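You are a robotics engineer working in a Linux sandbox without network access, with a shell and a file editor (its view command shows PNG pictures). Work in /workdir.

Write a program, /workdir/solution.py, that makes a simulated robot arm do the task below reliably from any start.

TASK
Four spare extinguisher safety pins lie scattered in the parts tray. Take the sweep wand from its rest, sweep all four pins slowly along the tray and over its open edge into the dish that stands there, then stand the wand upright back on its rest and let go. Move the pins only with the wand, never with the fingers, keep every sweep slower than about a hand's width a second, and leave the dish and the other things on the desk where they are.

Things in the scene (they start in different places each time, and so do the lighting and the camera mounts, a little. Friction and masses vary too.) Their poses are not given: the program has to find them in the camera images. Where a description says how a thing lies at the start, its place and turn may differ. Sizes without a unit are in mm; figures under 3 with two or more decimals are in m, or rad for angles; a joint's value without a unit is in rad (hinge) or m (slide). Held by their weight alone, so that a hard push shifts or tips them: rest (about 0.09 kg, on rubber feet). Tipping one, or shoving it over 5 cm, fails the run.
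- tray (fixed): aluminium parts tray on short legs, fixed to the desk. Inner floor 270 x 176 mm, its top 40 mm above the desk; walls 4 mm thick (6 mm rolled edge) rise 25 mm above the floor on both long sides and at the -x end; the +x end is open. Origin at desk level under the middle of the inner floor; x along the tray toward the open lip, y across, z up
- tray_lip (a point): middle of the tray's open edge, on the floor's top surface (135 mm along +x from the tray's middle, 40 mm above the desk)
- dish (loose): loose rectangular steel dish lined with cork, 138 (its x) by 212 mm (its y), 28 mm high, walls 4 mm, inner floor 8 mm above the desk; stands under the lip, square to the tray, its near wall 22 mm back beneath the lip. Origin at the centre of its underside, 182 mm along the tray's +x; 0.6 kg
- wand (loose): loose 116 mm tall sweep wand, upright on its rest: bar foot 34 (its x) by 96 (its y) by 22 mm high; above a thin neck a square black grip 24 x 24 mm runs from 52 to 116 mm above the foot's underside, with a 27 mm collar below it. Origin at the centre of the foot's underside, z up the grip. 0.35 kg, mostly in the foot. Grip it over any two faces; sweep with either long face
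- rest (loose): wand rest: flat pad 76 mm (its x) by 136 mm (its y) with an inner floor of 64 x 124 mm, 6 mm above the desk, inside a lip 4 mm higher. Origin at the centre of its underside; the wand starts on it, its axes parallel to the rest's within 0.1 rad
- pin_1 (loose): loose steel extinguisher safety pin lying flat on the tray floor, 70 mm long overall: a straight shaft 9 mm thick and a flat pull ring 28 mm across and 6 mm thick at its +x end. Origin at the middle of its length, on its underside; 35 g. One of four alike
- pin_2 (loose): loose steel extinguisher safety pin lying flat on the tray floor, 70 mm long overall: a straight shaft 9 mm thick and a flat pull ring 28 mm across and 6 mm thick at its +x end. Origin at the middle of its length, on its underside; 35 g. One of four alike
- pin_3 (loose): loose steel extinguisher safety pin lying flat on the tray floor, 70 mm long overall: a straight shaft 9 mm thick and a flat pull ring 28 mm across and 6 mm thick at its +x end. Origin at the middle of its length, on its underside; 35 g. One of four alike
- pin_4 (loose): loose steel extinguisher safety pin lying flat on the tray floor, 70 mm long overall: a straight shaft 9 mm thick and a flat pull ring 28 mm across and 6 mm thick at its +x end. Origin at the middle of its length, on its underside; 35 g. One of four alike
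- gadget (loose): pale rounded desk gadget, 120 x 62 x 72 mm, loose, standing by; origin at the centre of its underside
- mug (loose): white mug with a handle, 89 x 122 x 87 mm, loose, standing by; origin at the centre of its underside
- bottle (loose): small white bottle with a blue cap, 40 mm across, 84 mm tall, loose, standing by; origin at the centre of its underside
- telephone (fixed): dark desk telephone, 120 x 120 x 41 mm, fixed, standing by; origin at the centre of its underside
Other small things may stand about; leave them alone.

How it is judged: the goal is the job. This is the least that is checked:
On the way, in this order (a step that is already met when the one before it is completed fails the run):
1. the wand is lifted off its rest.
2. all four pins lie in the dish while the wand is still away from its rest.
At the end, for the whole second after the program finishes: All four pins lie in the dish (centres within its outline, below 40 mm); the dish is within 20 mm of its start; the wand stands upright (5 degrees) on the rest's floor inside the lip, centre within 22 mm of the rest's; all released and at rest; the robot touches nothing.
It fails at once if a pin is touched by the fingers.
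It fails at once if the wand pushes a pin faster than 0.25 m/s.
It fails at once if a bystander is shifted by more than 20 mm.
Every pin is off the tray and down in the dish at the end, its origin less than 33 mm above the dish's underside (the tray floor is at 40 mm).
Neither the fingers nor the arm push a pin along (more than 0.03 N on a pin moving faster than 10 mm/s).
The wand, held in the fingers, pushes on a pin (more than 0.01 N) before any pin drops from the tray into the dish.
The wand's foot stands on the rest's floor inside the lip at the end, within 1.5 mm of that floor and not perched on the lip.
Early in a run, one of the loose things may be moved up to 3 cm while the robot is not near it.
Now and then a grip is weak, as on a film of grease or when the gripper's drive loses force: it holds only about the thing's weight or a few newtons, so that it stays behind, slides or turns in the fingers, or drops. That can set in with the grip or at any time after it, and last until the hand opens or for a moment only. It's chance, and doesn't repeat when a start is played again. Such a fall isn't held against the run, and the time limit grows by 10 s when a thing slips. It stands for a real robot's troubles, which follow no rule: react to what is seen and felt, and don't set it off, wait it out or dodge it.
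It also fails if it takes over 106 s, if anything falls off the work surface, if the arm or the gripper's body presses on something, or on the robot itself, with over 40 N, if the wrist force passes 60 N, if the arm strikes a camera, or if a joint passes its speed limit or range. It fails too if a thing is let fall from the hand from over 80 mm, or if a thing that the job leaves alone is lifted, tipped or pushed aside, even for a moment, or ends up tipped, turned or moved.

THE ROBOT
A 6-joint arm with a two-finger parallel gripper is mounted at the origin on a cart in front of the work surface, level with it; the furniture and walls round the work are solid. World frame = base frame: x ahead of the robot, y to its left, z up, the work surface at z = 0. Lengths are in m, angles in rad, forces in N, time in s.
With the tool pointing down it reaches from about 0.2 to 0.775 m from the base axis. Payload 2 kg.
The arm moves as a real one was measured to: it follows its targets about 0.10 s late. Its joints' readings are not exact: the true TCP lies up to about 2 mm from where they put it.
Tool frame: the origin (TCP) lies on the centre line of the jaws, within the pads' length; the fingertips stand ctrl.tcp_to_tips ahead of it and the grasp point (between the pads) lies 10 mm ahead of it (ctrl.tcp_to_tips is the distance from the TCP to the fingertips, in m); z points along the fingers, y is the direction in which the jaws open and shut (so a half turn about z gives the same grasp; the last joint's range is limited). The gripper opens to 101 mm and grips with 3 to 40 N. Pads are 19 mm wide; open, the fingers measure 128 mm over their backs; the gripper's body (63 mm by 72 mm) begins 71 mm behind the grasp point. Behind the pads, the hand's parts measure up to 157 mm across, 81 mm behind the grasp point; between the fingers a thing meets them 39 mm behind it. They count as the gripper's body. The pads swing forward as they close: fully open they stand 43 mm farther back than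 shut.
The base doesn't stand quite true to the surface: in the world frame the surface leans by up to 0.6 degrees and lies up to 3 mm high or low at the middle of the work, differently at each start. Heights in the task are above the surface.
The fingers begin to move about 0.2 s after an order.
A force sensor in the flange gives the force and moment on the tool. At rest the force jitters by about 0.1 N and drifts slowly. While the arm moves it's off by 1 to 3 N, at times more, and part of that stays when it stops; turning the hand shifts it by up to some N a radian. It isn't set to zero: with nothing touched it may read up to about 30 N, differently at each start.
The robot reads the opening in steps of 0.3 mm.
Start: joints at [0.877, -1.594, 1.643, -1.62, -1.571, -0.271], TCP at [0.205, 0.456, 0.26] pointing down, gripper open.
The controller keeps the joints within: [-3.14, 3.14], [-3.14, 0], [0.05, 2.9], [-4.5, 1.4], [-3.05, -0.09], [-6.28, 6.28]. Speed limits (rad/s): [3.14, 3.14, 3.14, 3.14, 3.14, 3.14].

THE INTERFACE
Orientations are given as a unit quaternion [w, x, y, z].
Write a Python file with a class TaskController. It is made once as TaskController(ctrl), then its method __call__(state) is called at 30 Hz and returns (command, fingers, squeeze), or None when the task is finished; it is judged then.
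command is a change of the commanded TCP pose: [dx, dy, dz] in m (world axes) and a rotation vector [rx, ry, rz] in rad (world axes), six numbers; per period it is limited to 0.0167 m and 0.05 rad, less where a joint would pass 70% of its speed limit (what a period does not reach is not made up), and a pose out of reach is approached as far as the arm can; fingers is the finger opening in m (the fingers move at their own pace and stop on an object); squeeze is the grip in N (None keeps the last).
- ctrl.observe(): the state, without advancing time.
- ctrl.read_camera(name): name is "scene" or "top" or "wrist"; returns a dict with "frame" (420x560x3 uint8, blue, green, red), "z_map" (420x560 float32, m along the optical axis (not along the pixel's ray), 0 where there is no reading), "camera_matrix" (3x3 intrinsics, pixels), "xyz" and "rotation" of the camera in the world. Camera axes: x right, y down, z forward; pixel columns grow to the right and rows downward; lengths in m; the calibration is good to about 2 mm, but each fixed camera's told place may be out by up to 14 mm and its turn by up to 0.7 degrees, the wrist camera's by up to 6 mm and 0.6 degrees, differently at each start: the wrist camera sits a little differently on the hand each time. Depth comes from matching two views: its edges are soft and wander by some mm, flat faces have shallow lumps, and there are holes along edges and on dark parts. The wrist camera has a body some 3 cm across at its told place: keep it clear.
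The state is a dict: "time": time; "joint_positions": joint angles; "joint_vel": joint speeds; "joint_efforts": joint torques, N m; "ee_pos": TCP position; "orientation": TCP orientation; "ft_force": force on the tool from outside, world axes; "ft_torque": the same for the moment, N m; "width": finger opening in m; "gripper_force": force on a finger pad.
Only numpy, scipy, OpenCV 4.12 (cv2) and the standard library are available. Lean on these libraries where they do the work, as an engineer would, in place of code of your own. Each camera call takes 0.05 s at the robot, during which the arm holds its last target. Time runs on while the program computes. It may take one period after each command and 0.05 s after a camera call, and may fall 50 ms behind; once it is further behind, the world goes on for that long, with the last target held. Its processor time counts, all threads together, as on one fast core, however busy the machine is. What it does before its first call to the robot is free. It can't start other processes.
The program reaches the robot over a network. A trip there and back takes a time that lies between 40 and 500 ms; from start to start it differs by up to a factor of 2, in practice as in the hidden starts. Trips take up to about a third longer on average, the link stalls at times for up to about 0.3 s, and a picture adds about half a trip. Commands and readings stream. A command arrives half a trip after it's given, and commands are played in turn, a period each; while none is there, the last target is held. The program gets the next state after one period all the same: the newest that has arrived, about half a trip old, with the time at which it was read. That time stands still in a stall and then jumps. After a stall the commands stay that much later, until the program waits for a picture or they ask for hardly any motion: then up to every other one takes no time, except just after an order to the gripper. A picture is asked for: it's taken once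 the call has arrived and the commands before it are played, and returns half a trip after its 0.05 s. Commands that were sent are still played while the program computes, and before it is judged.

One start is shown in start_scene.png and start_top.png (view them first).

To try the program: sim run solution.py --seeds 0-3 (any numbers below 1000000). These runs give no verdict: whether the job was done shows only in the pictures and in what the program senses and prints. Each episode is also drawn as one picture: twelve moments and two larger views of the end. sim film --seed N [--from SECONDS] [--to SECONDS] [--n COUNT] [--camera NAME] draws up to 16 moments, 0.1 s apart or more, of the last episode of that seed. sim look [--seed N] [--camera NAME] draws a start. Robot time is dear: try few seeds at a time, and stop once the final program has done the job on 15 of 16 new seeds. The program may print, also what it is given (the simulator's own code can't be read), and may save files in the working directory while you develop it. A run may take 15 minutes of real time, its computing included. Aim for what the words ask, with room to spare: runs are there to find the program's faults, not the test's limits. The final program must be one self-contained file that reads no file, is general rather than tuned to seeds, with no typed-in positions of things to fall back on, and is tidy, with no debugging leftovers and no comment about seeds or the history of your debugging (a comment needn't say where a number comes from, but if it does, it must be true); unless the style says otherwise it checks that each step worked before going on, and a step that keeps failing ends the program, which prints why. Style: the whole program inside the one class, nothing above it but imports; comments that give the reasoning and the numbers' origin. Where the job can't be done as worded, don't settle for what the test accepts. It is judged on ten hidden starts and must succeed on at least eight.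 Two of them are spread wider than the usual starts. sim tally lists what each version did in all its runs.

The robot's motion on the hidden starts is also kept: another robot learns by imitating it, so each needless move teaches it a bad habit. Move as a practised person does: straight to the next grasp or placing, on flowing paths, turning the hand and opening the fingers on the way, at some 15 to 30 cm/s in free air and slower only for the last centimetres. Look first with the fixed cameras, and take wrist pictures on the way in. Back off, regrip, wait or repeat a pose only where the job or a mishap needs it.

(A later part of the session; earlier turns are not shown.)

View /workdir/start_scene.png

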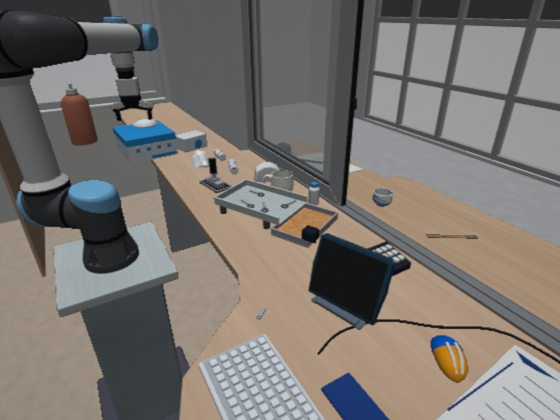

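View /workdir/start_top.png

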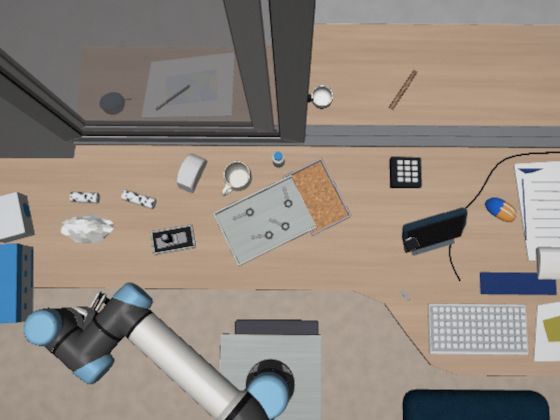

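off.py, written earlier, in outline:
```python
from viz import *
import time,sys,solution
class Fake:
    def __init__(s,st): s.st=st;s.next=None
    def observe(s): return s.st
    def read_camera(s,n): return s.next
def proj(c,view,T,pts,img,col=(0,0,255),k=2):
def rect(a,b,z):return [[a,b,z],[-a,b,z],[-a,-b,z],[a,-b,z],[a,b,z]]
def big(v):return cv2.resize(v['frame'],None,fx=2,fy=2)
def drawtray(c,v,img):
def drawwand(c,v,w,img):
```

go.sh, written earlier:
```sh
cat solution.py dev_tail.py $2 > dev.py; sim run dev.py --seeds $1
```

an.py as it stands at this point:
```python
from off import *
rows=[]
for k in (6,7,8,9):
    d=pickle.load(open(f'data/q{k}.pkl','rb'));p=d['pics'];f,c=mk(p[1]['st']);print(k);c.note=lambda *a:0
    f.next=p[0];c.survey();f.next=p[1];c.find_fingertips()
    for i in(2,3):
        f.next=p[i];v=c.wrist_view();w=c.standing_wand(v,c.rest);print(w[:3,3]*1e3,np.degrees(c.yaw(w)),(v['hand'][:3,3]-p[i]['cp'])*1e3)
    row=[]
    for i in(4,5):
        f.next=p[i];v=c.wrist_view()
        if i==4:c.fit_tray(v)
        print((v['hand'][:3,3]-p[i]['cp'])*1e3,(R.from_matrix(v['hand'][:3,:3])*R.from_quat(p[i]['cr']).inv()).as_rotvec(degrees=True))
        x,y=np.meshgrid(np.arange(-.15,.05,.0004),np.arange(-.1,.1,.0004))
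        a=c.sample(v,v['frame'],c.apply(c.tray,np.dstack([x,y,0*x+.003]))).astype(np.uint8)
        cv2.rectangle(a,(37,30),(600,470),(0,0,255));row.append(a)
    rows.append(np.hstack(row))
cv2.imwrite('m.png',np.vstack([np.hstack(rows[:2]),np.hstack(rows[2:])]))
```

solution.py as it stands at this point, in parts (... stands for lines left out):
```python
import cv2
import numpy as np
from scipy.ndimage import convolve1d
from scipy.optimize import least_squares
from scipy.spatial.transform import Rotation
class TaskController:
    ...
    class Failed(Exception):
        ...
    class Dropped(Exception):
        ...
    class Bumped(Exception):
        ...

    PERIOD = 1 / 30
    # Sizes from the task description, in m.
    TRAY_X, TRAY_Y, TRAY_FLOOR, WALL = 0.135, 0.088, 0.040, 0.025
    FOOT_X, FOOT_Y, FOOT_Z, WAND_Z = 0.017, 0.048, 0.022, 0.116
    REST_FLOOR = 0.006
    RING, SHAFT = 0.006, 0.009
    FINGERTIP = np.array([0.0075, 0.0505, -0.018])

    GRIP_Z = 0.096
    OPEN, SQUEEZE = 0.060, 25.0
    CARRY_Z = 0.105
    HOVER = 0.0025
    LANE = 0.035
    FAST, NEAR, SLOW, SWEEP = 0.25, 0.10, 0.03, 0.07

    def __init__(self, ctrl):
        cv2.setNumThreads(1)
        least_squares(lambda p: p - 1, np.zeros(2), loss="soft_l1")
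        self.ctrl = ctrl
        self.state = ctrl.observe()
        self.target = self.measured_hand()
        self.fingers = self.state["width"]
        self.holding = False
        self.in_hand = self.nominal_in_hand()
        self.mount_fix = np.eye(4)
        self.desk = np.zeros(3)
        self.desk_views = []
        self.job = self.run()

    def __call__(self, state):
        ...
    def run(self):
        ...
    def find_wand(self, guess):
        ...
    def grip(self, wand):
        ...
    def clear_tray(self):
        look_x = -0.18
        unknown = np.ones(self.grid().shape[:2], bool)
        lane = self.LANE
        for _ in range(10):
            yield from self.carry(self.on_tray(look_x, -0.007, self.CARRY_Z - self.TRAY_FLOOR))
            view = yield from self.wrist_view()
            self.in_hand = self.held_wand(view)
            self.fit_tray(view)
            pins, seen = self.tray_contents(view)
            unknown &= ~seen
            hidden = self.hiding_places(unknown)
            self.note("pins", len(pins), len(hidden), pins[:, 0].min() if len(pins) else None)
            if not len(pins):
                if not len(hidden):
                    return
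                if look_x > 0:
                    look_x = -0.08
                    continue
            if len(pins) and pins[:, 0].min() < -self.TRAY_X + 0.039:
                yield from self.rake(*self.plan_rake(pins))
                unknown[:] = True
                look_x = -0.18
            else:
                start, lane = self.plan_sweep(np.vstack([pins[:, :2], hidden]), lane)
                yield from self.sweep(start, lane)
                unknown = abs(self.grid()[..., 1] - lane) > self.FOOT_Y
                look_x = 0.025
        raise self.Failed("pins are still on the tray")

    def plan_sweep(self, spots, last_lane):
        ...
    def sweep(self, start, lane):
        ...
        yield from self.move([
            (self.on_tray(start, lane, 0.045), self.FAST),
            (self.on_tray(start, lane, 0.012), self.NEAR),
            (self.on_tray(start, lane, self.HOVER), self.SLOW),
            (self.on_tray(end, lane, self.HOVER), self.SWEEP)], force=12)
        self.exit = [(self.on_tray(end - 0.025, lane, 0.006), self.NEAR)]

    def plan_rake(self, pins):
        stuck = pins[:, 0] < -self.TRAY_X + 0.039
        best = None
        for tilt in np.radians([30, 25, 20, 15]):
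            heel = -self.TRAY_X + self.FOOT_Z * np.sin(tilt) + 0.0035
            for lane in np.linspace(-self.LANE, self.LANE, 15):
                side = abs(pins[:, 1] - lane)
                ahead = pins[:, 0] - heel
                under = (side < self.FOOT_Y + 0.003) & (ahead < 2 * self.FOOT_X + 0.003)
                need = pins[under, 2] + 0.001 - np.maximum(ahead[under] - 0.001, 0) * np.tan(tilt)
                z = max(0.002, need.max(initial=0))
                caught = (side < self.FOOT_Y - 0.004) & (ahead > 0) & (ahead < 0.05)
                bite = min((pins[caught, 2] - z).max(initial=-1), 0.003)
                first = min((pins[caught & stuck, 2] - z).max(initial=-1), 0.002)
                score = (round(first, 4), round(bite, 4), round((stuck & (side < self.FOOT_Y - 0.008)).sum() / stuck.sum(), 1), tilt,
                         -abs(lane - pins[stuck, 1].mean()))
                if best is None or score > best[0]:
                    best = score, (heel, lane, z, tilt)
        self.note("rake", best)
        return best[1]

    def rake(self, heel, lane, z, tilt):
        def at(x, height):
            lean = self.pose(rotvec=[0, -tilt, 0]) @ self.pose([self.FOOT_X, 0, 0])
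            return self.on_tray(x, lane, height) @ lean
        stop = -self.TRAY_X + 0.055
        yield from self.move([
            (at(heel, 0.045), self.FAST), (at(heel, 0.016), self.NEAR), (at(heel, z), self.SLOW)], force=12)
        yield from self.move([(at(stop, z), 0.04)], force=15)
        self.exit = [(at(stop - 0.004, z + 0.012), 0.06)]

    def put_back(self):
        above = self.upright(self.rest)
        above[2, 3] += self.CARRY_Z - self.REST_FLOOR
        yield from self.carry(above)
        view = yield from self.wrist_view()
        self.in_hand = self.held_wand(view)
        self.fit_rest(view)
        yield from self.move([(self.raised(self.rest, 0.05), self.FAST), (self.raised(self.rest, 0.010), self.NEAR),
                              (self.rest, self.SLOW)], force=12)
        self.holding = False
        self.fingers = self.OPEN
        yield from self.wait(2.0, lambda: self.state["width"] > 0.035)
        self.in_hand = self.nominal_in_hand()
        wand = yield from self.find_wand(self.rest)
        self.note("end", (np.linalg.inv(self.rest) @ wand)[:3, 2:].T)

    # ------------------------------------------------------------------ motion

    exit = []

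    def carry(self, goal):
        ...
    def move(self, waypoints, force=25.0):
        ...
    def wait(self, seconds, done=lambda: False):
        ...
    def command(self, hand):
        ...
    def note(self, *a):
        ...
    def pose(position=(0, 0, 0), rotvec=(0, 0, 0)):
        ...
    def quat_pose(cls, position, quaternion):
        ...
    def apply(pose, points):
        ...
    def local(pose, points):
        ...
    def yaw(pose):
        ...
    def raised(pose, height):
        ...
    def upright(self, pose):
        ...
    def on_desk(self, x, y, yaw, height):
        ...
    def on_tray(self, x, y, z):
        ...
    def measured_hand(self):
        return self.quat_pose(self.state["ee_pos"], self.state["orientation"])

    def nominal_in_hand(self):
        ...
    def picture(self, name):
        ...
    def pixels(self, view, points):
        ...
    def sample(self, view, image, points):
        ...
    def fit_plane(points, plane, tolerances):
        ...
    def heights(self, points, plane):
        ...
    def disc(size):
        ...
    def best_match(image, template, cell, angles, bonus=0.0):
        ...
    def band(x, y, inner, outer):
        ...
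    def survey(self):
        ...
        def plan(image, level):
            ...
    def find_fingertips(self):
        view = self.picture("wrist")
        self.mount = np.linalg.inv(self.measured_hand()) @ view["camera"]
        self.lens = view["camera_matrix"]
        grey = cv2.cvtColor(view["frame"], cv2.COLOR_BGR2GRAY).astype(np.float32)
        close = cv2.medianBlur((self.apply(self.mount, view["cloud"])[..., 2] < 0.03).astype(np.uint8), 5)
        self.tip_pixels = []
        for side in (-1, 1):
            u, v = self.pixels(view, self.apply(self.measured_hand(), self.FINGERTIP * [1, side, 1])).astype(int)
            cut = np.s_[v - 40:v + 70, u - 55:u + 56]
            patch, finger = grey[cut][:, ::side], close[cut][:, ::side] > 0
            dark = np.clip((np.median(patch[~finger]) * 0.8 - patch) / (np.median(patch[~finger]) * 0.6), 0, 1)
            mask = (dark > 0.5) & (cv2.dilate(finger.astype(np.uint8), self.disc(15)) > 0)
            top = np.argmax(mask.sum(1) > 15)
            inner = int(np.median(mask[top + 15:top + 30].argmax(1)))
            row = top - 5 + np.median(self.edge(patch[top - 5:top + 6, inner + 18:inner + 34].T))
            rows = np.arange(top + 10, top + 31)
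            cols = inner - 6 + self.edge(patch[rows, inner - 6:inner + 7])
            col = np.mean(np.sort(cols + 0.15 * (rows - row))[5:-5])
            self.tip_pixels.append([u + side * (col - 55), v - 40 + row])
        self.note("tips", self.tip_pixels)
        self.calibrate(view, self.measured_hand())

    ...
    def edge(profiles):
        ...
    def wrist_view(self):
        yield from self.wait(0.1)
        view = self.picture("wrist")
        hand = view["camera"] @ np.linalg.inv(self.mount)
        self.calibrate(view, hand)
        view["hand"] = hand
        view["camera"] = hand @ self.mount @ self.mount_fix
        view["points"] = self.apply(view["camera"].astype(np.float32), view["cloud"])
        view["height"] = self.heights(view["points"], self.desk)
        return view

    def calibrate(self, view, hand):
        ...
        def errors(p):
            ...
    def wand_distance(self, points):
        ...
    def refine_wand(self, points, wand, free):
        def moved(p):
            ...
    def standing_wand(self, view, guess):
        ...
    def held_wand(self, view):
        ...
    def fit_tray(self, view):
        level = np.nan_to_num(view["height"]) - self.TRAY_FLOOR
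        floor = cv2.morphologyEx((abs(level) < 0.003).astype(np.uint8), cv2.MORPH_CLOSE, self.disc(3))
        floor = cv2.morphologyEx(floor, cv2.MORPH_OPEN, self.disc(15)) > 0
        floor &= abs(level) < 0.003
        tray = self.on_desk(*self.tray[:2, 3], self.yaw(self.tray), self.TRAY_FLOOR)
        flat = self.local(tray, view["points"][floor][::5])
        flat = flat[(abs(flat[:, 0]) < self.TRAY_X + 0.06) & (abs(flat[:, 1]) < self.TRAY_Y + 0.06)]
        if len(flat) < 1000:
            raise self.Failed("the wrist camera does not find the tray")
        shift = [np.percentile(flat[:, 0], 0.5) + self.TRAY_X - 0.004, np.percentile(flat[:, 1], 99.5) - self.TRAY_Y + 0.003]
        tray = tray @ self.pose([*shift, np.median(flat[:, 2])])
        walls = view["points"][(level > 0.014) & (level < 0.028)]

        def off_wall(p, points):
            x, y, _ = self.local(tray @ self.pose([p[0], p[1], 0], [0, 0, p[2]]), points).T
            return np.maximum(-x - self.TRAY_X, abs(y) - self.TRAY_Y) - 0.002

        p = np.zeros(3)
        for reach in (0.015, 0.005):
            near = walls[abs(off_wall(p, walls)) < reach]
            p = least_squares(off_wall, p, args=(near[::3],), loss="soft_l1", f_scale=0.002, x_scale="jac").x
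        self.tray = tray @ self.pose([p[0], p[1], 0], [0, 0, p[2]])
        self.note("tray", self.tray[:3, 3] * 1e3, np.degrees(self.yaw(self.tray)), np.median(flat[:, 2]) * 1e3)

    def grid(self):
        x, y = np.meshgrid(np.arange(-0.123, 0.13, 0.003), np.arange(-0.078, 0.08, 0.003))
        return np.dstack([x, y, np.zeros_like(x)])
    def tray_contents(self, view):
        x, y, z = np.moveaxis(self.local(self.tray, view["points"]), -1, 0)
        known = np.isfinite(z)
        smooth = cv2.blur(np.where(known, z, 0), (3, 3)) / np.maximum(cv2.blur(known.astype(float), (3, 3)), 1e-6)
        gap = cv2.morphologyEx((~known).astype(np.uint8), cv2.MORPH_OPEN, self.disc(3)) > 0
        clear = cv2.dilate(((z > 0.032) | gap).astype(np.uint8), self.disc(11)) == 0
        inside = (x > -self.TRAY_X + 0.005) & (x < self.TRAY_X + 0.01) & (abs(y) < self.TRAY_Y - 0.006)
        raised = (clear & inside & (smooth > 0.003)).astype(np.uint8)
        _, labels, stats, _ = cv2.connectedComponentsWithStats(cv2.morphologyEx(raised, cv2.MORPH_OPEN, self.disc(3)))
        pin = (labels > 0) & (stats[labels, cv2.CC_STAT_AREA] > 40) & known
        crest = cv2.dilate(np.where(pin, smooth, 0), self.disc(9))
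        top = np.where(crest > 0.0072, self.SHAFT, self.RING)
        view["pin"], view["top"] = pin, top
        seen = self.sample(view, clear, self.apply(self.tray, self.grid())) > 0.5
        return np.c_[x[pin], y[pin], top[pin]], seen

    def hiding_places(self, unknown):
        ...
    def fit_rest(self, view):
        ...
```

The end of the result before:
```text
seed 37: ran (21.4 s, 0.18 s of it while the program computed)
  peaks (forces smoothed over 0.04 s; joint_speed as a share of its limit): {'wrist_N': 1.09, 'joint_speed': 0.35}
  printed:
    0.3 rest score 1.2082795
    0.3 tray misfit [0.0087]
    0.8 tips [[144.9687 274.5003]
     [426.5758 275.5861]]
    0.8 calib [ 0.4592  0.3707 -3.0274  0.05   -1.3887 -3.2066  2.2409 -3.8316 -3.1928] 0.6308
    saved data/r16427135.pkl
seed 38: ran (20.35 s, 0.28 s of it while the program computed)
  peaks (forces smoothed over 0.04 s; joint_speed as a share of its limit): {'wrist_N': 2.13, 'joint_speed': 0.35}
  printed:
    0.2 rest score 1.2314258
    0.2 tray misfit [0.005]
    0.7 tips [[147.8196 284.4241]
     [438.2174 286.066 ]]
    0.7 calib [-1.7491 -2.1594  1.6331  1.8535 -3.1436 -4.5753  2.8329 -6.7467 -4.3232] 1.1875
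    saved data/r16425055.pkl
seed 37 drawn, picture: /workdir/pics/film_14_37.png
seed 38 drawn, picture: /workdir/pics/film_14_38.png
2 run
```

```bash
cd /workdir; cat > an.py <<'E'
from off import *
from scipy.optimize import least_squares
for fn in('r16427135','r16425055'):
    p=pickle.load(open(f'data/{fn}.pkl','rb'))['pics'];f,c=mk(p[1]['st']);f.next=p[1];c.find_fingertips()
    obs=[];L=[];ims=[]
    for q in p[2:]:
        f.next=q;v=c.picture('wrist');hand=v['camera']@np.linalg.inv(c.mount);P=c.apply(v['camera'],v['cloud'])
        g=cv2.cvtColor(q['frame'],cv2.COLOR_BGR2GRAY);fl=np.median(g[abs(P[...,2]-.038)<.008]);m=(g<.7*fl).astype(np.uint8)
        cs,h=cv2.findContours(m,cv2.RETR_CCOMP,cv2.CHAIN_APPROX_NONE);ims.append(q['frame'])
        for k,hh in zip(cs,h[0]):
            A=cv2.contourArea(k)
            if hh[3]>=0 and 100<A<600 and A>.7*np.pi*cv2.minEnclosingCircle(k)[1]**2:
                M=cv2.moments(k);u=np.array([M['m10'],M['m01']])/M['m00'];z=np.nanmedian(v['cloud'][int(u[1])-2:int(u[1])+3,int(u[0])-2:int(u[0])+3,2])-.002
                pc=np.linalg.inv(q['camera_matrix'])@np.r_[u,1]*z;w=c.apply(v['camera'],pc)
                if abs(w[2]-.04)>.015:continue
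                j=[i for i,l in enumerate(L) if np.linalg.norm(l-w)<.02]
                if not j:L.append(w);j=[len(L)-1]
                obs.append((hand,pc,j[0],len(ims)-1));
    for o in obs:print(o[3],o[2],((c.apply(o[0]@c.mount,o[1])-L[o[2]])*1e3).round(1),end='; ')
    def res(x):
        F=c.pose(x[:3],x[3:6]);l=x[6:].reshape(-1,3)
        return np.concatenate([c.apply(h@F@c.mount,pc)-l[j] for h,pc,j,_ in obs]+[x[:3]*.01])
    r=least_squares(res,np.r_[np.zeros(6),np.ravel(L)]);print('\nfit',r.x[:6]*1e3,r.fun.std()*1e3,len(obs))
    F=c.mount@c.mount_fix@np.linalg.inv(c.mount);print('fingers',F[:3,3]*1e3,R.from_matrix(F[:3,:3]).as_rotvec()*1e3)
    print((r.fun[:-3].reshape(-1,3)*1e3).round(1).T)
cv2.imwrite('m.png',np.vstack([np.hstack(ims[i:i+3]) for i in(0,3,6)]))
E
python3 an.py
```

View /workdir/m.png

```text
   tips [[144.9687 274.5003]
 [426.5758 275.5861]]
   calib [ 0.4592  0.3707 -3.0274  0.05   -1.3887 -3.2066  2.2409 -3.8316 -3.1928] 0.6308
0 0 [ 0.  0. -0.]; 0 1 [ 0.  0. -0.]; 0 2 [ 0.  0. -0.]; 1 3 [ 0. -0. -0.]; 1 0 [1.9 0.4 1.4]; 1 1 [ 1.7 -0.1  0.7]; 1 2 [ 1.6 -0.3 -0. ]; 2 3 [ 1.4 -0.3 -0. ]; 2 0 [3.3 0.4 1.8]; 3 3 [ 0.9  0.6 -0.8]; 3 0 [2.9 1.4 2.3]; 3 1 [2.5 0.7 0.5]; 4 3 [-0.2  1.4 -1.7]; 4 1 [ 1.2  1.8 -0.2]; 4 2 [1.  1.7 0.3]; 4 0 [1.5 2.3 1.7]; 5 3 [2.2 1.4 0.1]; 5 1 [4.1 1.7 0.6]; 5 0 [4.3 2.2 2.8]; 6 3 [ 1.   1.1 -1.1]; 6 1 [2.3 1.2 0.3]; 6 2 [ 2.5  1.2 -0.1]; 6 0 [2.7 1.9 2.6]; 7 3 [1.  2.5 0.1]; 7 1 [2.7 2.6 0.2]; 8 3 [ 0.7  1.9 -1.1]; 8 1 [2.1 2.  0.4]; 8 2 [1.9 1.8 1.1]; 8 0 [2.3 2.6 3.5]; 9 1 [ 1.9  2.5 -0.2]; 9 2 [ 1.8  2.6 -0.5]; 9 0 [2.2 3.1 2.9]; 9 3 [ 0.2  2.4 -0.1]; 10 2 [ 0.7  2.6 -1. ]; 10 1 [ 0.9  2.6 -0.5]; 10 0 [1.1 3.3 2.6]; 10 3 [-0.9  2.5  0.5]; 
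fit [  3.1568   0.3692  -0.1327   5.0639  -9.5852 -17.179 ] 0.2393192653065879 37
fingers [ 0.9212  0.2932 -2.9004] [ 2.5845  0.0473 -2.3519]
[[-0.2  0.   0.1 -0.1 -0.   0.   0.  -0.   0.   0.   0.1 -0.1  0.2 -0.  -0.1  0.  -0.2  0.1  0.1  0.  -0.2  0.  -0.1 -0.1  0.   0.3  0.1 -0.   0.1
  -0.   0.  -0.  -0.1 -0.   0.1  0.1 -0.1]
 [-0.6 -0.   0.1  0.2 -0.1  0.  -0.   0.1  0.1  0.1  0.2  0.1 -0.4 -0.  -0.  -0.1 -0.   0.   0.1  0.  -0.   0.   0.2  0.2  0.2 -0.1 -0.1 -0.2 -0.1
  -0.1  0.1  0.  -0.   0.  -0.   0.1 -0.1]
 [-0.5  0.3  0.8  0.6 -0.1  0.1 -0.2 -0.2 -0.5  0.   0.3 -0.2 -0.6 -0.2  0.  -0.5  0.3 -0.2 -0.1 -0.2  0.3 -0.4  0.4  0.3 -0.6 -0.4  0.1  0.5  0.9
   0.  -0.5  0.1  0.1 -0.1  0.3 -0.1  0.2]]
   tips [[147.8196 284.4241]
 [438.2174 286.066 ]]
   calib [-1.7491 -2.1594  1.6331  1.8535 -3.1436 -4.5753  2.8329 -6.7467 -4.3232] 1.1875
0 0 [0. 0. 0.]; 0 1 [0. 0. 0.]; 1 2 [0. 0. 0.]; 1 3 [0. 0. 0.]; 1 0 [ 2.1  0.7 -0.3]; 1 1 [2.1 0.9 0.3]; 2 2 [ 1.7  0.5 -0.3]; 2 3 [ 1.7  0.5 -0.2]; 3 3 [2.  3.5 0.8]; 3 1 [4.  4.  0.7]; 3 0 [ 4.2  3.6 -0.3]; 4 1 [1.5 7.2 1.1]; 4 0 [ 1.9  6.8 -0. ]; 5 2 [ 3.3  6.9 -0.7]; 5 1 [5.5 8.2 0.1]; 5 0 [5.4 7.7 0.1]; 5 3 [3.2 7.1 0.2]; 6 2 [ 1.8  5.8 -0.7]; 6 1 [3.8 6.9 0.3]; 6 0 [3.7 6.7 0. ]; 6 3 [1.5 6.1 0.1]; 7 2 [ 1.4  7.4 -0.5]; 7 1 [3.2 8.5 0.7]; 7 0 [3.4 8.3 0.1]; 7 3 [1.3 7.6 0.1]; 8 2 [ 1.4  6.6 -0.4]; 8 1 [ 3.7  7.6 -0.1]; 8 0 [ 3.8  7.3 -0.4]; 8 3 [ 1.5  6.8 -0.1]; 9 1 [0.6 9.7 0.2]; 9 0 [0.7 9.3 0.1]; 9 2 [-1.5  8.5 -0.4]; 10 1 [-3.   9.   0.3]; 10 0 [-3.   8.6  0.4]; 
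fit [  3.9559  -2.6791  -0.1101   0.1067   0.3597 -22.0057] 0.24073573288523487 34
fingers [ 1.5783 -2.185   2.5634] [ 4.7481  1.8491 -2.8788]
[[ 0.   0.1 -0.   0.1 -0.  -0.  -0.2 -0.  -0.1 -0.3 -0.1 -0.3  0.   0.   0.2 -0.   0.   0.3  0.3  0.1  0.  -0.1 -0.3 -0.2 -0.1 -0.1  0.1  0.1  0.
   0.1  0.1  0.   0.1  0.1]
 [-0.6 -0.8  0.  -0.2  0.1  0.1  0.5  0.3  0.2  0.1  0.  -0.4 -0.4  0.2  0.7  0.5  0.2 -0.2  0.1  0.1 -0.1 -0.2  0.1  0.1 -0.2 -0.1  0.1  0.1 -0.1
   0.1 -0.  -0.3 -0.  -0. ]
 [ 0.  -0.4  0.4 -0.2 -0.2 -0.1  0.1 -0.3  0.6  0.4 -0.2  0.7  0.  -0.3 -0.3  0.1  0.1 -0.3 -0.1  0.   0.  -0.   0.4  0.2 -0.   0.1 -0.4 -0.4 -0.2
  -0.2  0.1  0.1 -0.1  0.4]]
```

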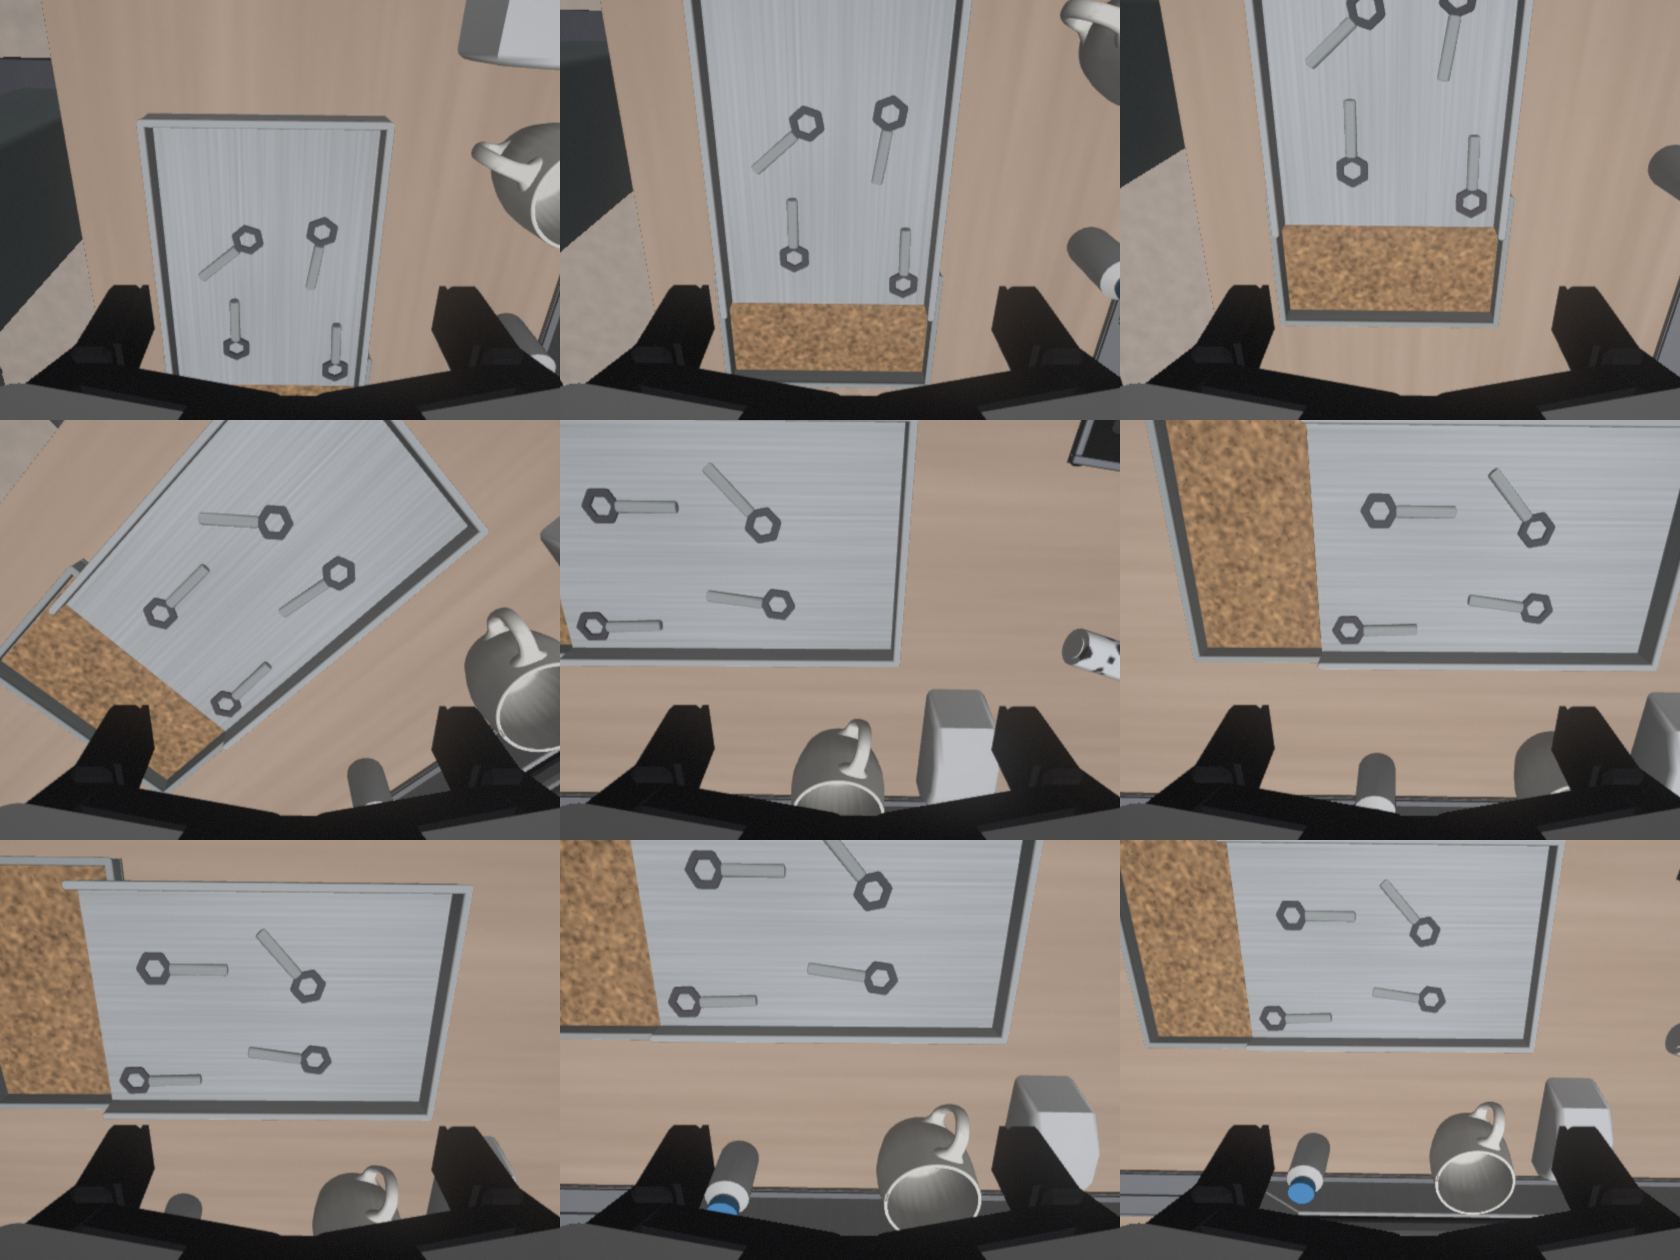

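```bash
cd /workdir; python3 - <<'E'
s=open('solution.py').read()
s=s.replace("[0.0075, 0.0505, -0.018])","[0.0095, 0.0505, -0.018])\n    TWIST = -0.017")
s=s.replace('''        self.target = self.measured_hand()
''','''        self.twist = self.pose(rotvec=[0, 0, self.TWIST])
        self.target = self.measured_hand()
''')
s=s.replace('''return self.quat_pose(self.state["ee_pos"], self.state["orientation"])''','''return self.quat_pose(self.state["ee_pos"], self.state["orientation"]) @ self.twist''')
s=s.replace('''        self.mount = np.linalg.inv(self.measured_hand()) @ view["camera"]
''','''        self.mount = self.twist @ np.linalg.inv(self.measured_hand()) @ view["camera"]
        view["camera"] = self.measured_hand() @ self.mount
''')
s=s.replace('''hand = view["camera"] @ np.linalg.inv(self.mount)
''','''hand = view["camera"] @ np.linalg.inv(self.mount) @ self.twist
''')
s=s.replace("(level > 0.014) & (level < 0.028)","(level > 0.007) & (level < 0.021)")
s=s.replace('''        def off_wall(p, points):
            x, y, _ = self.local(tray @ self.pose([p[0], p[1], 0], [0, 0, p[2]]), points).T
            return np.maximum(-x - self.TRAY_X, abs(y) - self.TRAY_Y) - 0.002

        p = np.zeros(3)
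        for reach in (0.015, 0.005):
            near = walls[abs(off_wall(p, walls)) < reach]
            p = least_squares(off_wall, p, args=(near[::3],), loss="soft_l1", f_scale=0.002, x_scale="jac").x
''','''        def off_wall(p, points, half):
            x, y, _ = self.local(tray @ self.pose([p[0], p[1], 0], [0, 0, p[2]]), points).T
            return abs(np.maximum(-x - self.TRAY_X, abs(y) - self.TRAY_Y) - 0.002) - half

        p = np.zeros(3)
        for reach, half in ((0.015, 0), (0.004, 0.002)):
            near = walls[off_wall(p, walls, half) < reach]
            p = least_squares(off_wall, p, args=(near[::2], half), loss="soft_l1", f_scale=0.002, x_scale="jac").x
''')
open('solution.py','w').write(s)
E
cat > an.py <<'E'
from off import *
def done(g):
    try:
        while 1:next(g)
    except StopIteration as e:return e.value
rows=[]
for fn,idx in(('r16427135',(6,7,8,9,10)),('r16425055',(6,7,8,9,10)),('r16332764',(3,4,5)),('r16333784',(3,4,5))):
    p=pickle.load(open(f'data/{fn}.pkl','rb'))['pics'];f,c=mk(p[1]['st']);n=c.note;c.note=lambda *a:0;f.next=p[0];c.survey();f.next=p[1];c.find_fingertips()
    f.next=p[2];done(c.wrist_view());c.note=n;print(fn);row=[]
    for i in idx:
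        f.next=p[i];v=done(c.wrist_view());c.fit_tray(v)
        if len(idx)==3 and i<5:
            x,y=np.meshgrid(np.arange(-.15,.05,.0002),np.arange(-.1,.1,.0002))
            a=c.sample(v,v['frame'],c.apply(c.tray,np.dstack([x,y,0*x+.025]))).astype(np.uint8);b=c.sample(v,v['frame'],c.apply(c.tray,np.dstack([x,y,0*x]))).astype(np.uint8)
            cv2.rectangle(a,(65,50),(1600,950),(0,0,255));cv2.rectangle(b,(75,60),(1600,940),(0,0,255));row.append(np.vstack([a[:110],a[400:450],a[-110:],b[400:450],b[-110:]]))
    if row:rows.append(np.hstack(row))
cv2.imwrite('m.png',np.vstack(rows))
E
python3 an.py
```

View /workdir/m.png

```text
r16427135
   calib [ 0.7413 -2.458  -3.6883 -6.3582 -3.0003 -3.0666 -1.4683 -9.1749 -0.0345] 1.9376
   tray [501.1658   5.1469  39.1156] -95.3341 -0.0668
   calib [ 0.7415 -2.4616 -3.6876 -6.3808 -3.0009 -3.0654 -1.4912 -9.1891 -0.0576] 1.961
   tray [500.9371   4.893   39.0771] -95.3176 -0.0733
   calib [ 0.7443 -2.4679 -3.6866 -6.4214 -3.017  -3.0635 -1.5166 -9.2233 -0.0564] 1.9822
   tray [501.05     4.9156  39.0043] -95.3263 -0.134
   calib [ 0.7298 -2.4516 -3.689  -6.3179 -2.9341 -3.0712 -1.4215 -9.1409 -0.1072] 2.2486
   tray [500.8173   5.0393  39.1748] -95.4463 0.0401
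   calib [ 0.7172 -2.432  -3.6919 -6.1932 -2.8622 -3.0783 -1.3302 -9.0373 -0.1501] 2.703
   tray [500.9625   4.8792  39.2665] -95.4374 0.1271
r16425055
   calib [-2.3875 -3.996   0.8575  1.7063  0.5751 -4.9824  5.7516 -7.7989 -4.325 ] 1.9036
   tray [469.4128  74.4891  37.9522] -89.2488 0.1582
   calib [-2.3826 -3.9961  0.8572  1.7055  0.5468 -4.9797  5.7219 -7.791  -4.3314] 1.9085
   tray [469.4552  74.6882  37.8351] -89.2154 0.0622
   calib [-2.3911 -3.9956  0.8576  1.7086  0.5963 -4.9854  5.7609 -7.7963 -4.3717] 1.9341
   tray [469.4057  74.7458  37.827 ] -89.3819 0.0772
   calib [-2.3955 -3.9853  0.8561  1.7757  0.6219 -4.9882  5.8006 -7.7341 -4.3901] 2.0233
   tray [469.2967  74.8385  37.9867] -89.2416 0.2334
   calib [-2.4098 -3.982   0.8563  1.7961  0.7049 -4.9974  5.8681 -7.7299 -4.4496] 2.1905
   tray [469.3677  74.8244  37.6848] -89.3923 -0.0415
r16332764
   calib [-3.7066 -4.3624  0.8085  2.3281  6.4244  6.4214 -0.2915  5.1705  2.7151] 2.6191
   tray [523.7032 -62.517   42.3842] -106.7638 0.145
   calib [-3.6647 -4.3413  0.8015  2.4691  6.1799  6.4472 -0.4818  5.369   2.7163] 2.7985
   tray [524.4409 -61.1998  42.1935] -106.5965 0.0585
   calib [-3.6302 -4.3472  0.8     2.4328  5.9853  6.5024 -0.623   5.3675  2.7844] 2.9563
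   tray [524.4717 -61.501   42.2203] -106.6619 0.0927
r16333784
   calib [ 2.7503 -3.1657  0.2574  2.7777  1.181   3.3269 -8.484  -0.6346  4.8811] 1.398
   tray [559.2639 -20.0415  40.253 ] -84.2602 0.104
   calib [ 2.6869 -3.1475  0.2545  2.8971  1.5463  3.2766 -8.1285 -0.647   4.7969] 1.7676
   tray [559.0358 -19.6227  40.1976] -84.4217 -0.0678
   calib [ 2.679  -3.1413  0.2538  2.9368  1.5919  3.2703 -8.0582 -0.632   4.8002] 1.8386
   tray [559.0481 -19.5582  40.1894] -84.4772 -0.1182
```

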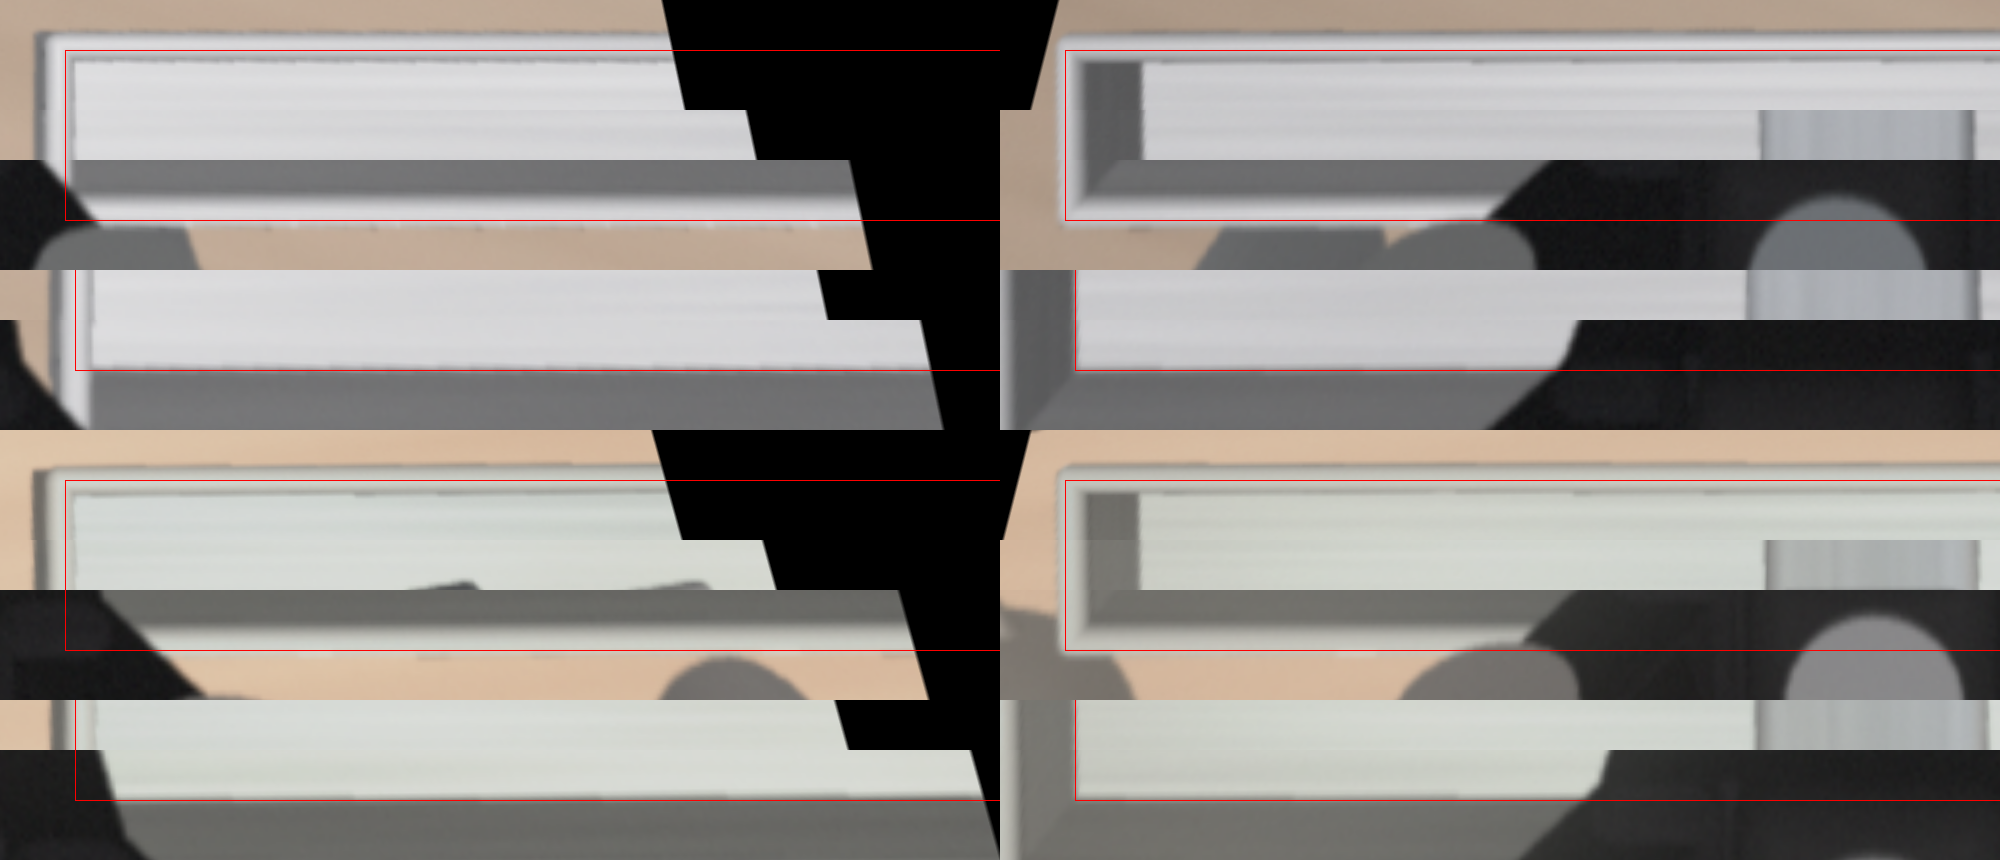

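```bash
cd /workdir; python3 - <<'E'
s=open('solution.py').read()
a=s.index("    def plan_rake");b=s.index("    def put_back")
s=s[:a]+'''    def plan_rake(self, pins):
        pins = pins[::3]
        pins = pins[pins[:, 0] < -0.02]
        x, y, top, label = pins.T
        stuck = [label == n for n in np.unique(label[x < -self.TRAY_X + self.ROOM])]
        corners = np.array([[a * self.FOOT_X, b * self.FOOT_Y, c * self.FOOT_Z] for a in (-1, 1) for b in (-1, 1) for c in (0, 1)])
        plans = []
        for tilt in np.radians([32, 26, 20, 15]):
            for roll in np.radians([0, -8, 8, -16, 16]):
                lean = self.pose(rotvec=[roll, 0, 0]) @ self.pose(rotvec=[0, -tilt, 0])
                box = self.apply(lean, corners)
                low, high = box.min(0), box.max(0)
                for lane in np.linspace(-self.TRAY_Y + 0.005 - low[1], self.TRAY_Y - 0.005 - high[1], 11):
                    pose = self.pose([-self.TRAY_X + 0.003 - low[0], lane, 0]) @ lean
                    below = self.local(pose, pins[:, :3])
                    under = (abs(below[:, 0]) < self.FOOT_X + 0.003) & (abs(below[:, 1]) < self.FOOT_Y + 0.003)
                    pose[2, 3] = (below[under, 2] / lean[2, 2] + 0.001).max(initial=0.002 - low[2])
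                    heel = self.apply(pose, corners[[0, 2]])
                    bite = top - np.interp(y, heel[:, 1], heel[:, 2])
                    bite[(y < heel[0, 1] + 0.004) | (y > heel[1, 1] - 0.004) | (x < heel[0, 0])] = 0
                    score, pull = 0, 0.03
                    for pin in stuck:
                        caught = pin & (bite > 0.001)
                        if caught.sum() >= 5:
                            first = x[caught].min()
                            lead = first - x[pin].min()
                            score += (min(np.sort(bite[caught])[-5], 0.003) / 0.003 + min(np.sin(tilt), 0.4) * 4
                                      + min(np.ptp(y[caught]), 0.03) * 15 - lead * 15)
                            pull = max(pull, -self.TRAY_X + 0.05 + 1.3 * lead - heel[0, 0])
                    if score:
                        plans.append((score + 0.1 * tilt - abs(roll) - abs(lane - y[stuck[0]].mean()), pose, pull,
                                      np.degrees([tilt, roll]), heel))
        if not plans:
            raise self.Failed("a pin lies too close to the closed end for the wand to get behind it")
        best = max(plans, key=lambda plan: plan[0])
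        self.note("rake", best[0], best[2], best[3], best[4].ravel())
        return best[1:3]

    def rake(self, pose, pull):
        def at(x, z):
            return self.on_tray(x, 0, z) @ pose
        yield from self.move([(at(0.003, 0.04), self.FAST), (at(0, 0.012), self.NEAR), (at(0, 0), self.SLOW)], force=12)
        yield from self.move([(at(pull, 0), 0.05)], force=15)
        self.exit = [(at(pull - 0.003, 0.012), 0.06)]

'''+s[b:]
s=s.replace("-self.TRAY_X + 0.039:","-self.TRAY_X + self.ROOM:").replace("    LANE = 0.035\n","    LANE = 0.035\n    ROOM = 0.039\n")
s=s.replace("np.c_[x[pin], y[pin], top[pin]]","np.c_[x[pin], y[pin], top[pin], labels[pin]]")
open('solution.py','w').write(s)
E
cat > an.py <<'E'
from off import *
def done(g):
    try:
        while 1:next(g)
    except StopIteration as e:return e.value
for k in(6,8,9):
    p=pickle.load(open(f'data/q{k}.pkl','rb'))['pics'];f,c=mk(p[1]['st']);n=c.note;c.note=lambda *a:0;f.next=p[0];c.survey();f.next=p[1];c.find_fingertips()
    f.next=p[2];done(c.wrist_view());f.next=p[4];v=done(c.wrist_view());c.fit_tray(v);pins,_=c.tray_contents(v);c.note=n;print(pins[:,0].min());t=time.time();c.plan_rake(pins);print(time.time()-t)
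E
python3 an.py && sh go.sh 36-37 && sh go.sh 26
```

```text
-0.1253147020838171
   rake 2.9461 0.0353 [32.  8.] [-0.1203 -0.0779  0.0023 -0.1203  0.0172  0.0157]
0.05522441864013672
-0.10858957528373298
   rake 3.093 0.0353 [32.  0.] [-0.1203 -0.083   0.002  -0.1203  0.013   0.002 ]
0.024863719940185547
-0.1246015628694506
   rake 2.4485 0.065 [26.  8.] [-0.1224 -0.0782  0.0041 -0.1224  0.0169  0.0175]
0.020981311798095703
seed 36: ran (33.06 s, 0.9 s of it while the program computed)
  peaks (forces smoothed over 0.04 s; joint_speed as a share of its limit): {'wrist_N': 6.14, 'joint_speed': 0.48}
  printed:
    0.2 rest score 1.1011616
    0.2 tray misfit [0.0188]
    0.8 tips [[153.6201 270.3507]
     [437.8925 269.8486]]
    0.8 calib [-3.2739  0.3365 -2.3613 -1.1295  0.5273  1.729  -3.2261  4.8621  1.4138] 0.762
    3.1 calib [-3.6085  0.1612 -2.31   -2.2717  2.4561  1.5774 -3.7702  3.275   2.6115] 1.4347
    3.1 wand [0.5212 0.2836 0.0081] 2.8331 0.0065
    7.8 calib [-3.5288 -0.6778 -2.1889 -7.6621  2.0012  1.6034 -6.0255 -1.6278  5.2414] 2.1067
    7.8 in hand [ 0.      0.6869 -0.3375] [0.1667 0.     0.    ]
    7.8 tray [497.1386 -82.2119  42.3528] -106.4942 -0.027
    7.8 pins 3146 1867 -0.1246
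    7.8 rake 2.4453 0.065 [26.  8.] [-0.1224 -0.0782  0.0039 -0.1224  0.0169  0.0173]
    12.9 calib [-3.5009 -0.6943 -2.1884 -7.7665  1.8412  1.6243 -6.1898 -1.6748  5.3153] 2.1752
    12.9 in hand [ 0.      0.7352 -0.2693] [0.2482 0.     0.    ]
    12.9 tray [497.117  -82.0631  42.3373] -106.5944 -0.0384
    12.9 pins 3020 1683 -0.0775
    12.9 sweep -0.1045 -0.035
    19.5 calib [-3.4703 -0.7173 -2.1873 -7.9123  1.6656  1.6397 -6.4084 -1.7326  5.3973] 2.5672
    19.5 in hand [ 0.      0.9618 -0.2497] [0.3667 0.     0.    ]
    19.5 tray [497.8418 -81.4029  42.2099] -106.2392 -0.1381
    19.5 pins 1854 588 -0.0596
    19.5 sweep -0.0866 0.035
    25.9 calib [-3.4532 -0.7265 -2.1872 -7.9704  1.5671  1.6507 -6.5246 -1.7422  5.4303] 2.7738
    25.9 in hand [ 0.      1.0768 -0.2049] [0.4855 0.     0.    ]
    25.9 tray [497.7164 -81.4183  42.1678] -106.2668 -0.1569
    25.9 pins 0 0 None
    28.4 calib [-3.4529 -0.7146 -2.1888 -7.894   1.5654  1.6501 -6.5926 -1.7196  5.4913] 2.8409
    28.4 in hand [ 0.      0.6468 -0.518 ] [0.1288 0.     0.    ]
    28.4 rest 1.5410503 -0.004 0.0 0.0
    31.6 calib [-3.4593 -0.7134 -2.1885 -7.887   1.6022  1.6483 -6.5885 -1.6845  5.5004] 2.8648
    31.6 wand [0.525  0.282  0.0079] 2.8454 0.0064
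    31.6 end [[-0.      0.      1.    ]
     [-0.      0.0003  0.0004]]
    saved data/r16600401.pkl
seed 37: ran (32.35 s, 0.92 s of it while the program computed)
  peaks (forces smoothed over 0.04 s; joint_speed as a share of its limit): {'wrist_N': 6.25, 'joint_speed': 0.46}
  printed:
    0.3 rest score 1.2082795
    0.3 tray misfit [0.0087]
    0.9 tips [[144.965  274.5016]
     [426.5835 275.5878]]
    0.9 calib [ 0.4755 -1.4027 -3.8336  0.4242 -1.3916 -3.2013  2.5147 -3.4191 -3.4886] 0.8662
    2.7 calib [ 0.6606 -2.2413 -3.7043 -4.9078 -2.4556 -3.1086 -1.1995 -7.8817 -0.6436] 1.6929
    2.7 wand [0.3958 0.3673 0.0022] -2.8827 0.0062
    7.1 calib [ 0.7287 -2.4294 -3.6754 -6.1041 -2.8456 -3.0751 -1.5099 -8.9981 -0.0985] 1.8733
    7.1 in hand [ 0.     -0.21   -0.3981] [-0.1553  0.      0.    ]
    7.1 tray [501.0131   4.4256  39.0894] -95.5775 -0.0158
    7.1 pins 4058 1822 -0.1091
    7.1 rake 3.093 0.0353 [32.  0.] [-0.1203 -0.083   0.002  -0.1203  0.013   0.002 ]
    11.7 calib [ 0.7541 -2.4415 -3.674  -6.1801 -2.9897 -3.0544 -1.6293 -9.0514 -0.0202] 1.9298
    11.7 in hand [ 0.      0.0118 -0.2847] [0.0797 0.     0.    ]
    11.7 tray [500.8671   4.2212  39.0701] -95.7168 -0.0554
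    11.7 pins 4266 1728 -0.0816
    11.7 sweep -0.1086 -0.035
    18.4 calib [ 0.7497 -2.4547 -3.6718 -6.2641 -2.9645 -3.0556 -1.6261 -9.1303 -0.0131] 2.0017
    18.4 in hand [ 0.     -0.0658 -0.4121] [-0.0536  0.      0.    ]
    18.4 tray [501.1689   4.8552  38.9647] -95.2816 -0.1629
    18.4 pins 1972 586 -0.0665
    18.4 sweep -0.0935 0.035
    25.0 calib [ 0.7392 -2.4598 -3.6707 -6.2969 -2.9047 -3.0597 -1.5858 -9.1654 -0.0309] 2.0632
    25.0 in hand [ 0.     -0.0946 -0.4268] [-0.0687  0.      0.    ]
    25.0 tray [501.2351   4.8979  38.9426] -95.3025 -0.1868
    25.0 pins 0 0 None
    27.6 calib [ 0.744  -2.469  -3.6693 -6.3559 -2.9319 -3.0576 -1.5289 -9.1866 -0.0544] 2.0784
    27.6 in hand [ 0.     -0.1146 -0.4019] [-0.0482  0.      0.    ]
    27.6 rest 1.5897068 -0.004 -0.002 0.0
    30.9 calib [ 0.7386 -2.4563 -3.6712 -6.2747 -2.901  -3.0612 -1.6083 -9.1674 -0.0297] 2.1469
    30.9 wand [0.399  0.3695 0.0023] -2.8903 0.0063
    30.9 end [[-0.0001  0.      1.    ]
     [ 0.0003  0.0007  0.0003]]
    saved data/r16598714.pkl
seed 36 drawn, picture: /workdir/pics/film_16_36.png
seed 37 drawn, picture: /workdir/pics/film_16_37.png
2 run
seed 26: ran (37.01 s, 0.62 s of it while the program computed)
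  peaks (forces smoothed over 0.04 s; joint_speed as a share of its limit): {'wrist_N': 14.21, 'joint_speed': 0.49}
  printed:
    0.2 rest score 1.0367461
    0.2 tray misfit [0.007]
    0.7 tips [[141.5648 289.5039]
     [430.7989 290.6005]]
    0.7 calib [ 0.0555 -5.5941  0.1888  3.0324  0.3556 -3.3498 -4.5924 -2.6622 -2.4279] 1.4582
    2.4 calib [-0.7288 -5.6841  0.2362  2.4075  4.8869 -3.8839 -1.5019 -4.9703 -1.832 ] 1.9976
    2.4 wand [0.4197 0.403  0.0024] -3.1081 0.0068
    6.9 calib [-0.8551 -5.434   0.1945  4.0352  5.6203 -3.9628 -0.6836 -3.5145 -2.7146] 2.261
    6.9 in hand [ 0.     -0.4004 -0.1189] [-0.0073  0.      0.    ]
    6.9 tray [ 565.542  -100.4974   37.1652] -91.6157 -0.0869
    6.9 pins 3963 1806 -0.1264
    6.9 rake 2.9469 0.0353 [32.  8.] [-0.1203 -0.0779  0.0028 -0.1203  0.0172  0.0161]
    11.4 calib [-0.8587 -5.4237  0.1927  4.1023  5.6406 -3.9669 -0.6555 -3.4529 -2.7448] 2.2738
    11.4 in hand [ 0.     -0.3432 -0.018 ] [0.0566 0.     0.    ]
    11.4 tray [ 565.6233 -100.3541   37.164 ] -91.6177 -0.067
    11.4 pins 4113 1804 -0.1249
    11.4 rake 2.7583 0.0534 [26. -8.] [-0.1224 -0.0301  0.0155 -0.1224  0.065   0.0021]
    16.2 calib [-0.8697 -5.431   0.1946  4.0534  5.704  -3.9758 -0.6152 -3.5126 -2.7474] 2.3204
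    16.2 in hand [ 0.     -0.6798 -0.1965] [-0.2343  0.      0.    ]
    16.2 tray [ 565.7933 -100.264    37.1457] -91.4451 -0.111
    16.2 pins 4162 1804 -0.0852
    16.2 sweep -0.1122 -0.035
    22.8 calib [-0.8785 -5.4293  0.1946  4.0644  5.7552 -3.9794 -0.5668 -3.5137 -2.7647] 2.3563
    22.8 in hand [ 0.     -0.9441 -0.3592] [-0.3373  0.      0.    ]
    22.8 tray [566.0898 -99.2233  37.2759] -91.4731 0.0128
    22.8 pins 1107 547 -0.0599
    22.8 sweep -0.0869 0.035
    29.2 calib [-0.8897 -5.4262  0.1945  4.0838  5.8208 -3.9823 -0.5111 -3.5062 -2.7935] 2.4451
    29.2 in hand [ 0.     -0.5342 -0.2783] [-0.1494  0.      0.    ]
    29.2 tray [565.9967 -99.2192  37.2765] -91.5122 0.0114
    29.2 pins 0 0 None
    32.4 calib [-0.9076 -5.4238  0.1949  4.0991  5.9249 -3.9921 -0.5309 -3.4159 -2.7821] 2.5063
    32.4 in hand [ 0.     -0.5215 -0.3009] [-0.1556  0.      0.    ]
    32.4 rest 1.5449837 -0.002 -0.002 2.0
    35.5 calib [-0.9247 -5.4113  0.1933  4.1793  6.023  -4.007  -0.617  -3.3442 -2.7457] 2.6672
    35.5 wand [0.4219 0.4048 0.0022] -3.0699 0.0066
    35.5 end [[-0.0001  0.0001  1.    ]
     [-0.0002  0.0003  0.0006]]
    saved data/r16678645.pkl
seed 26 drawn, picture: /workdir/pics/film_17_26.png
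1 run
```

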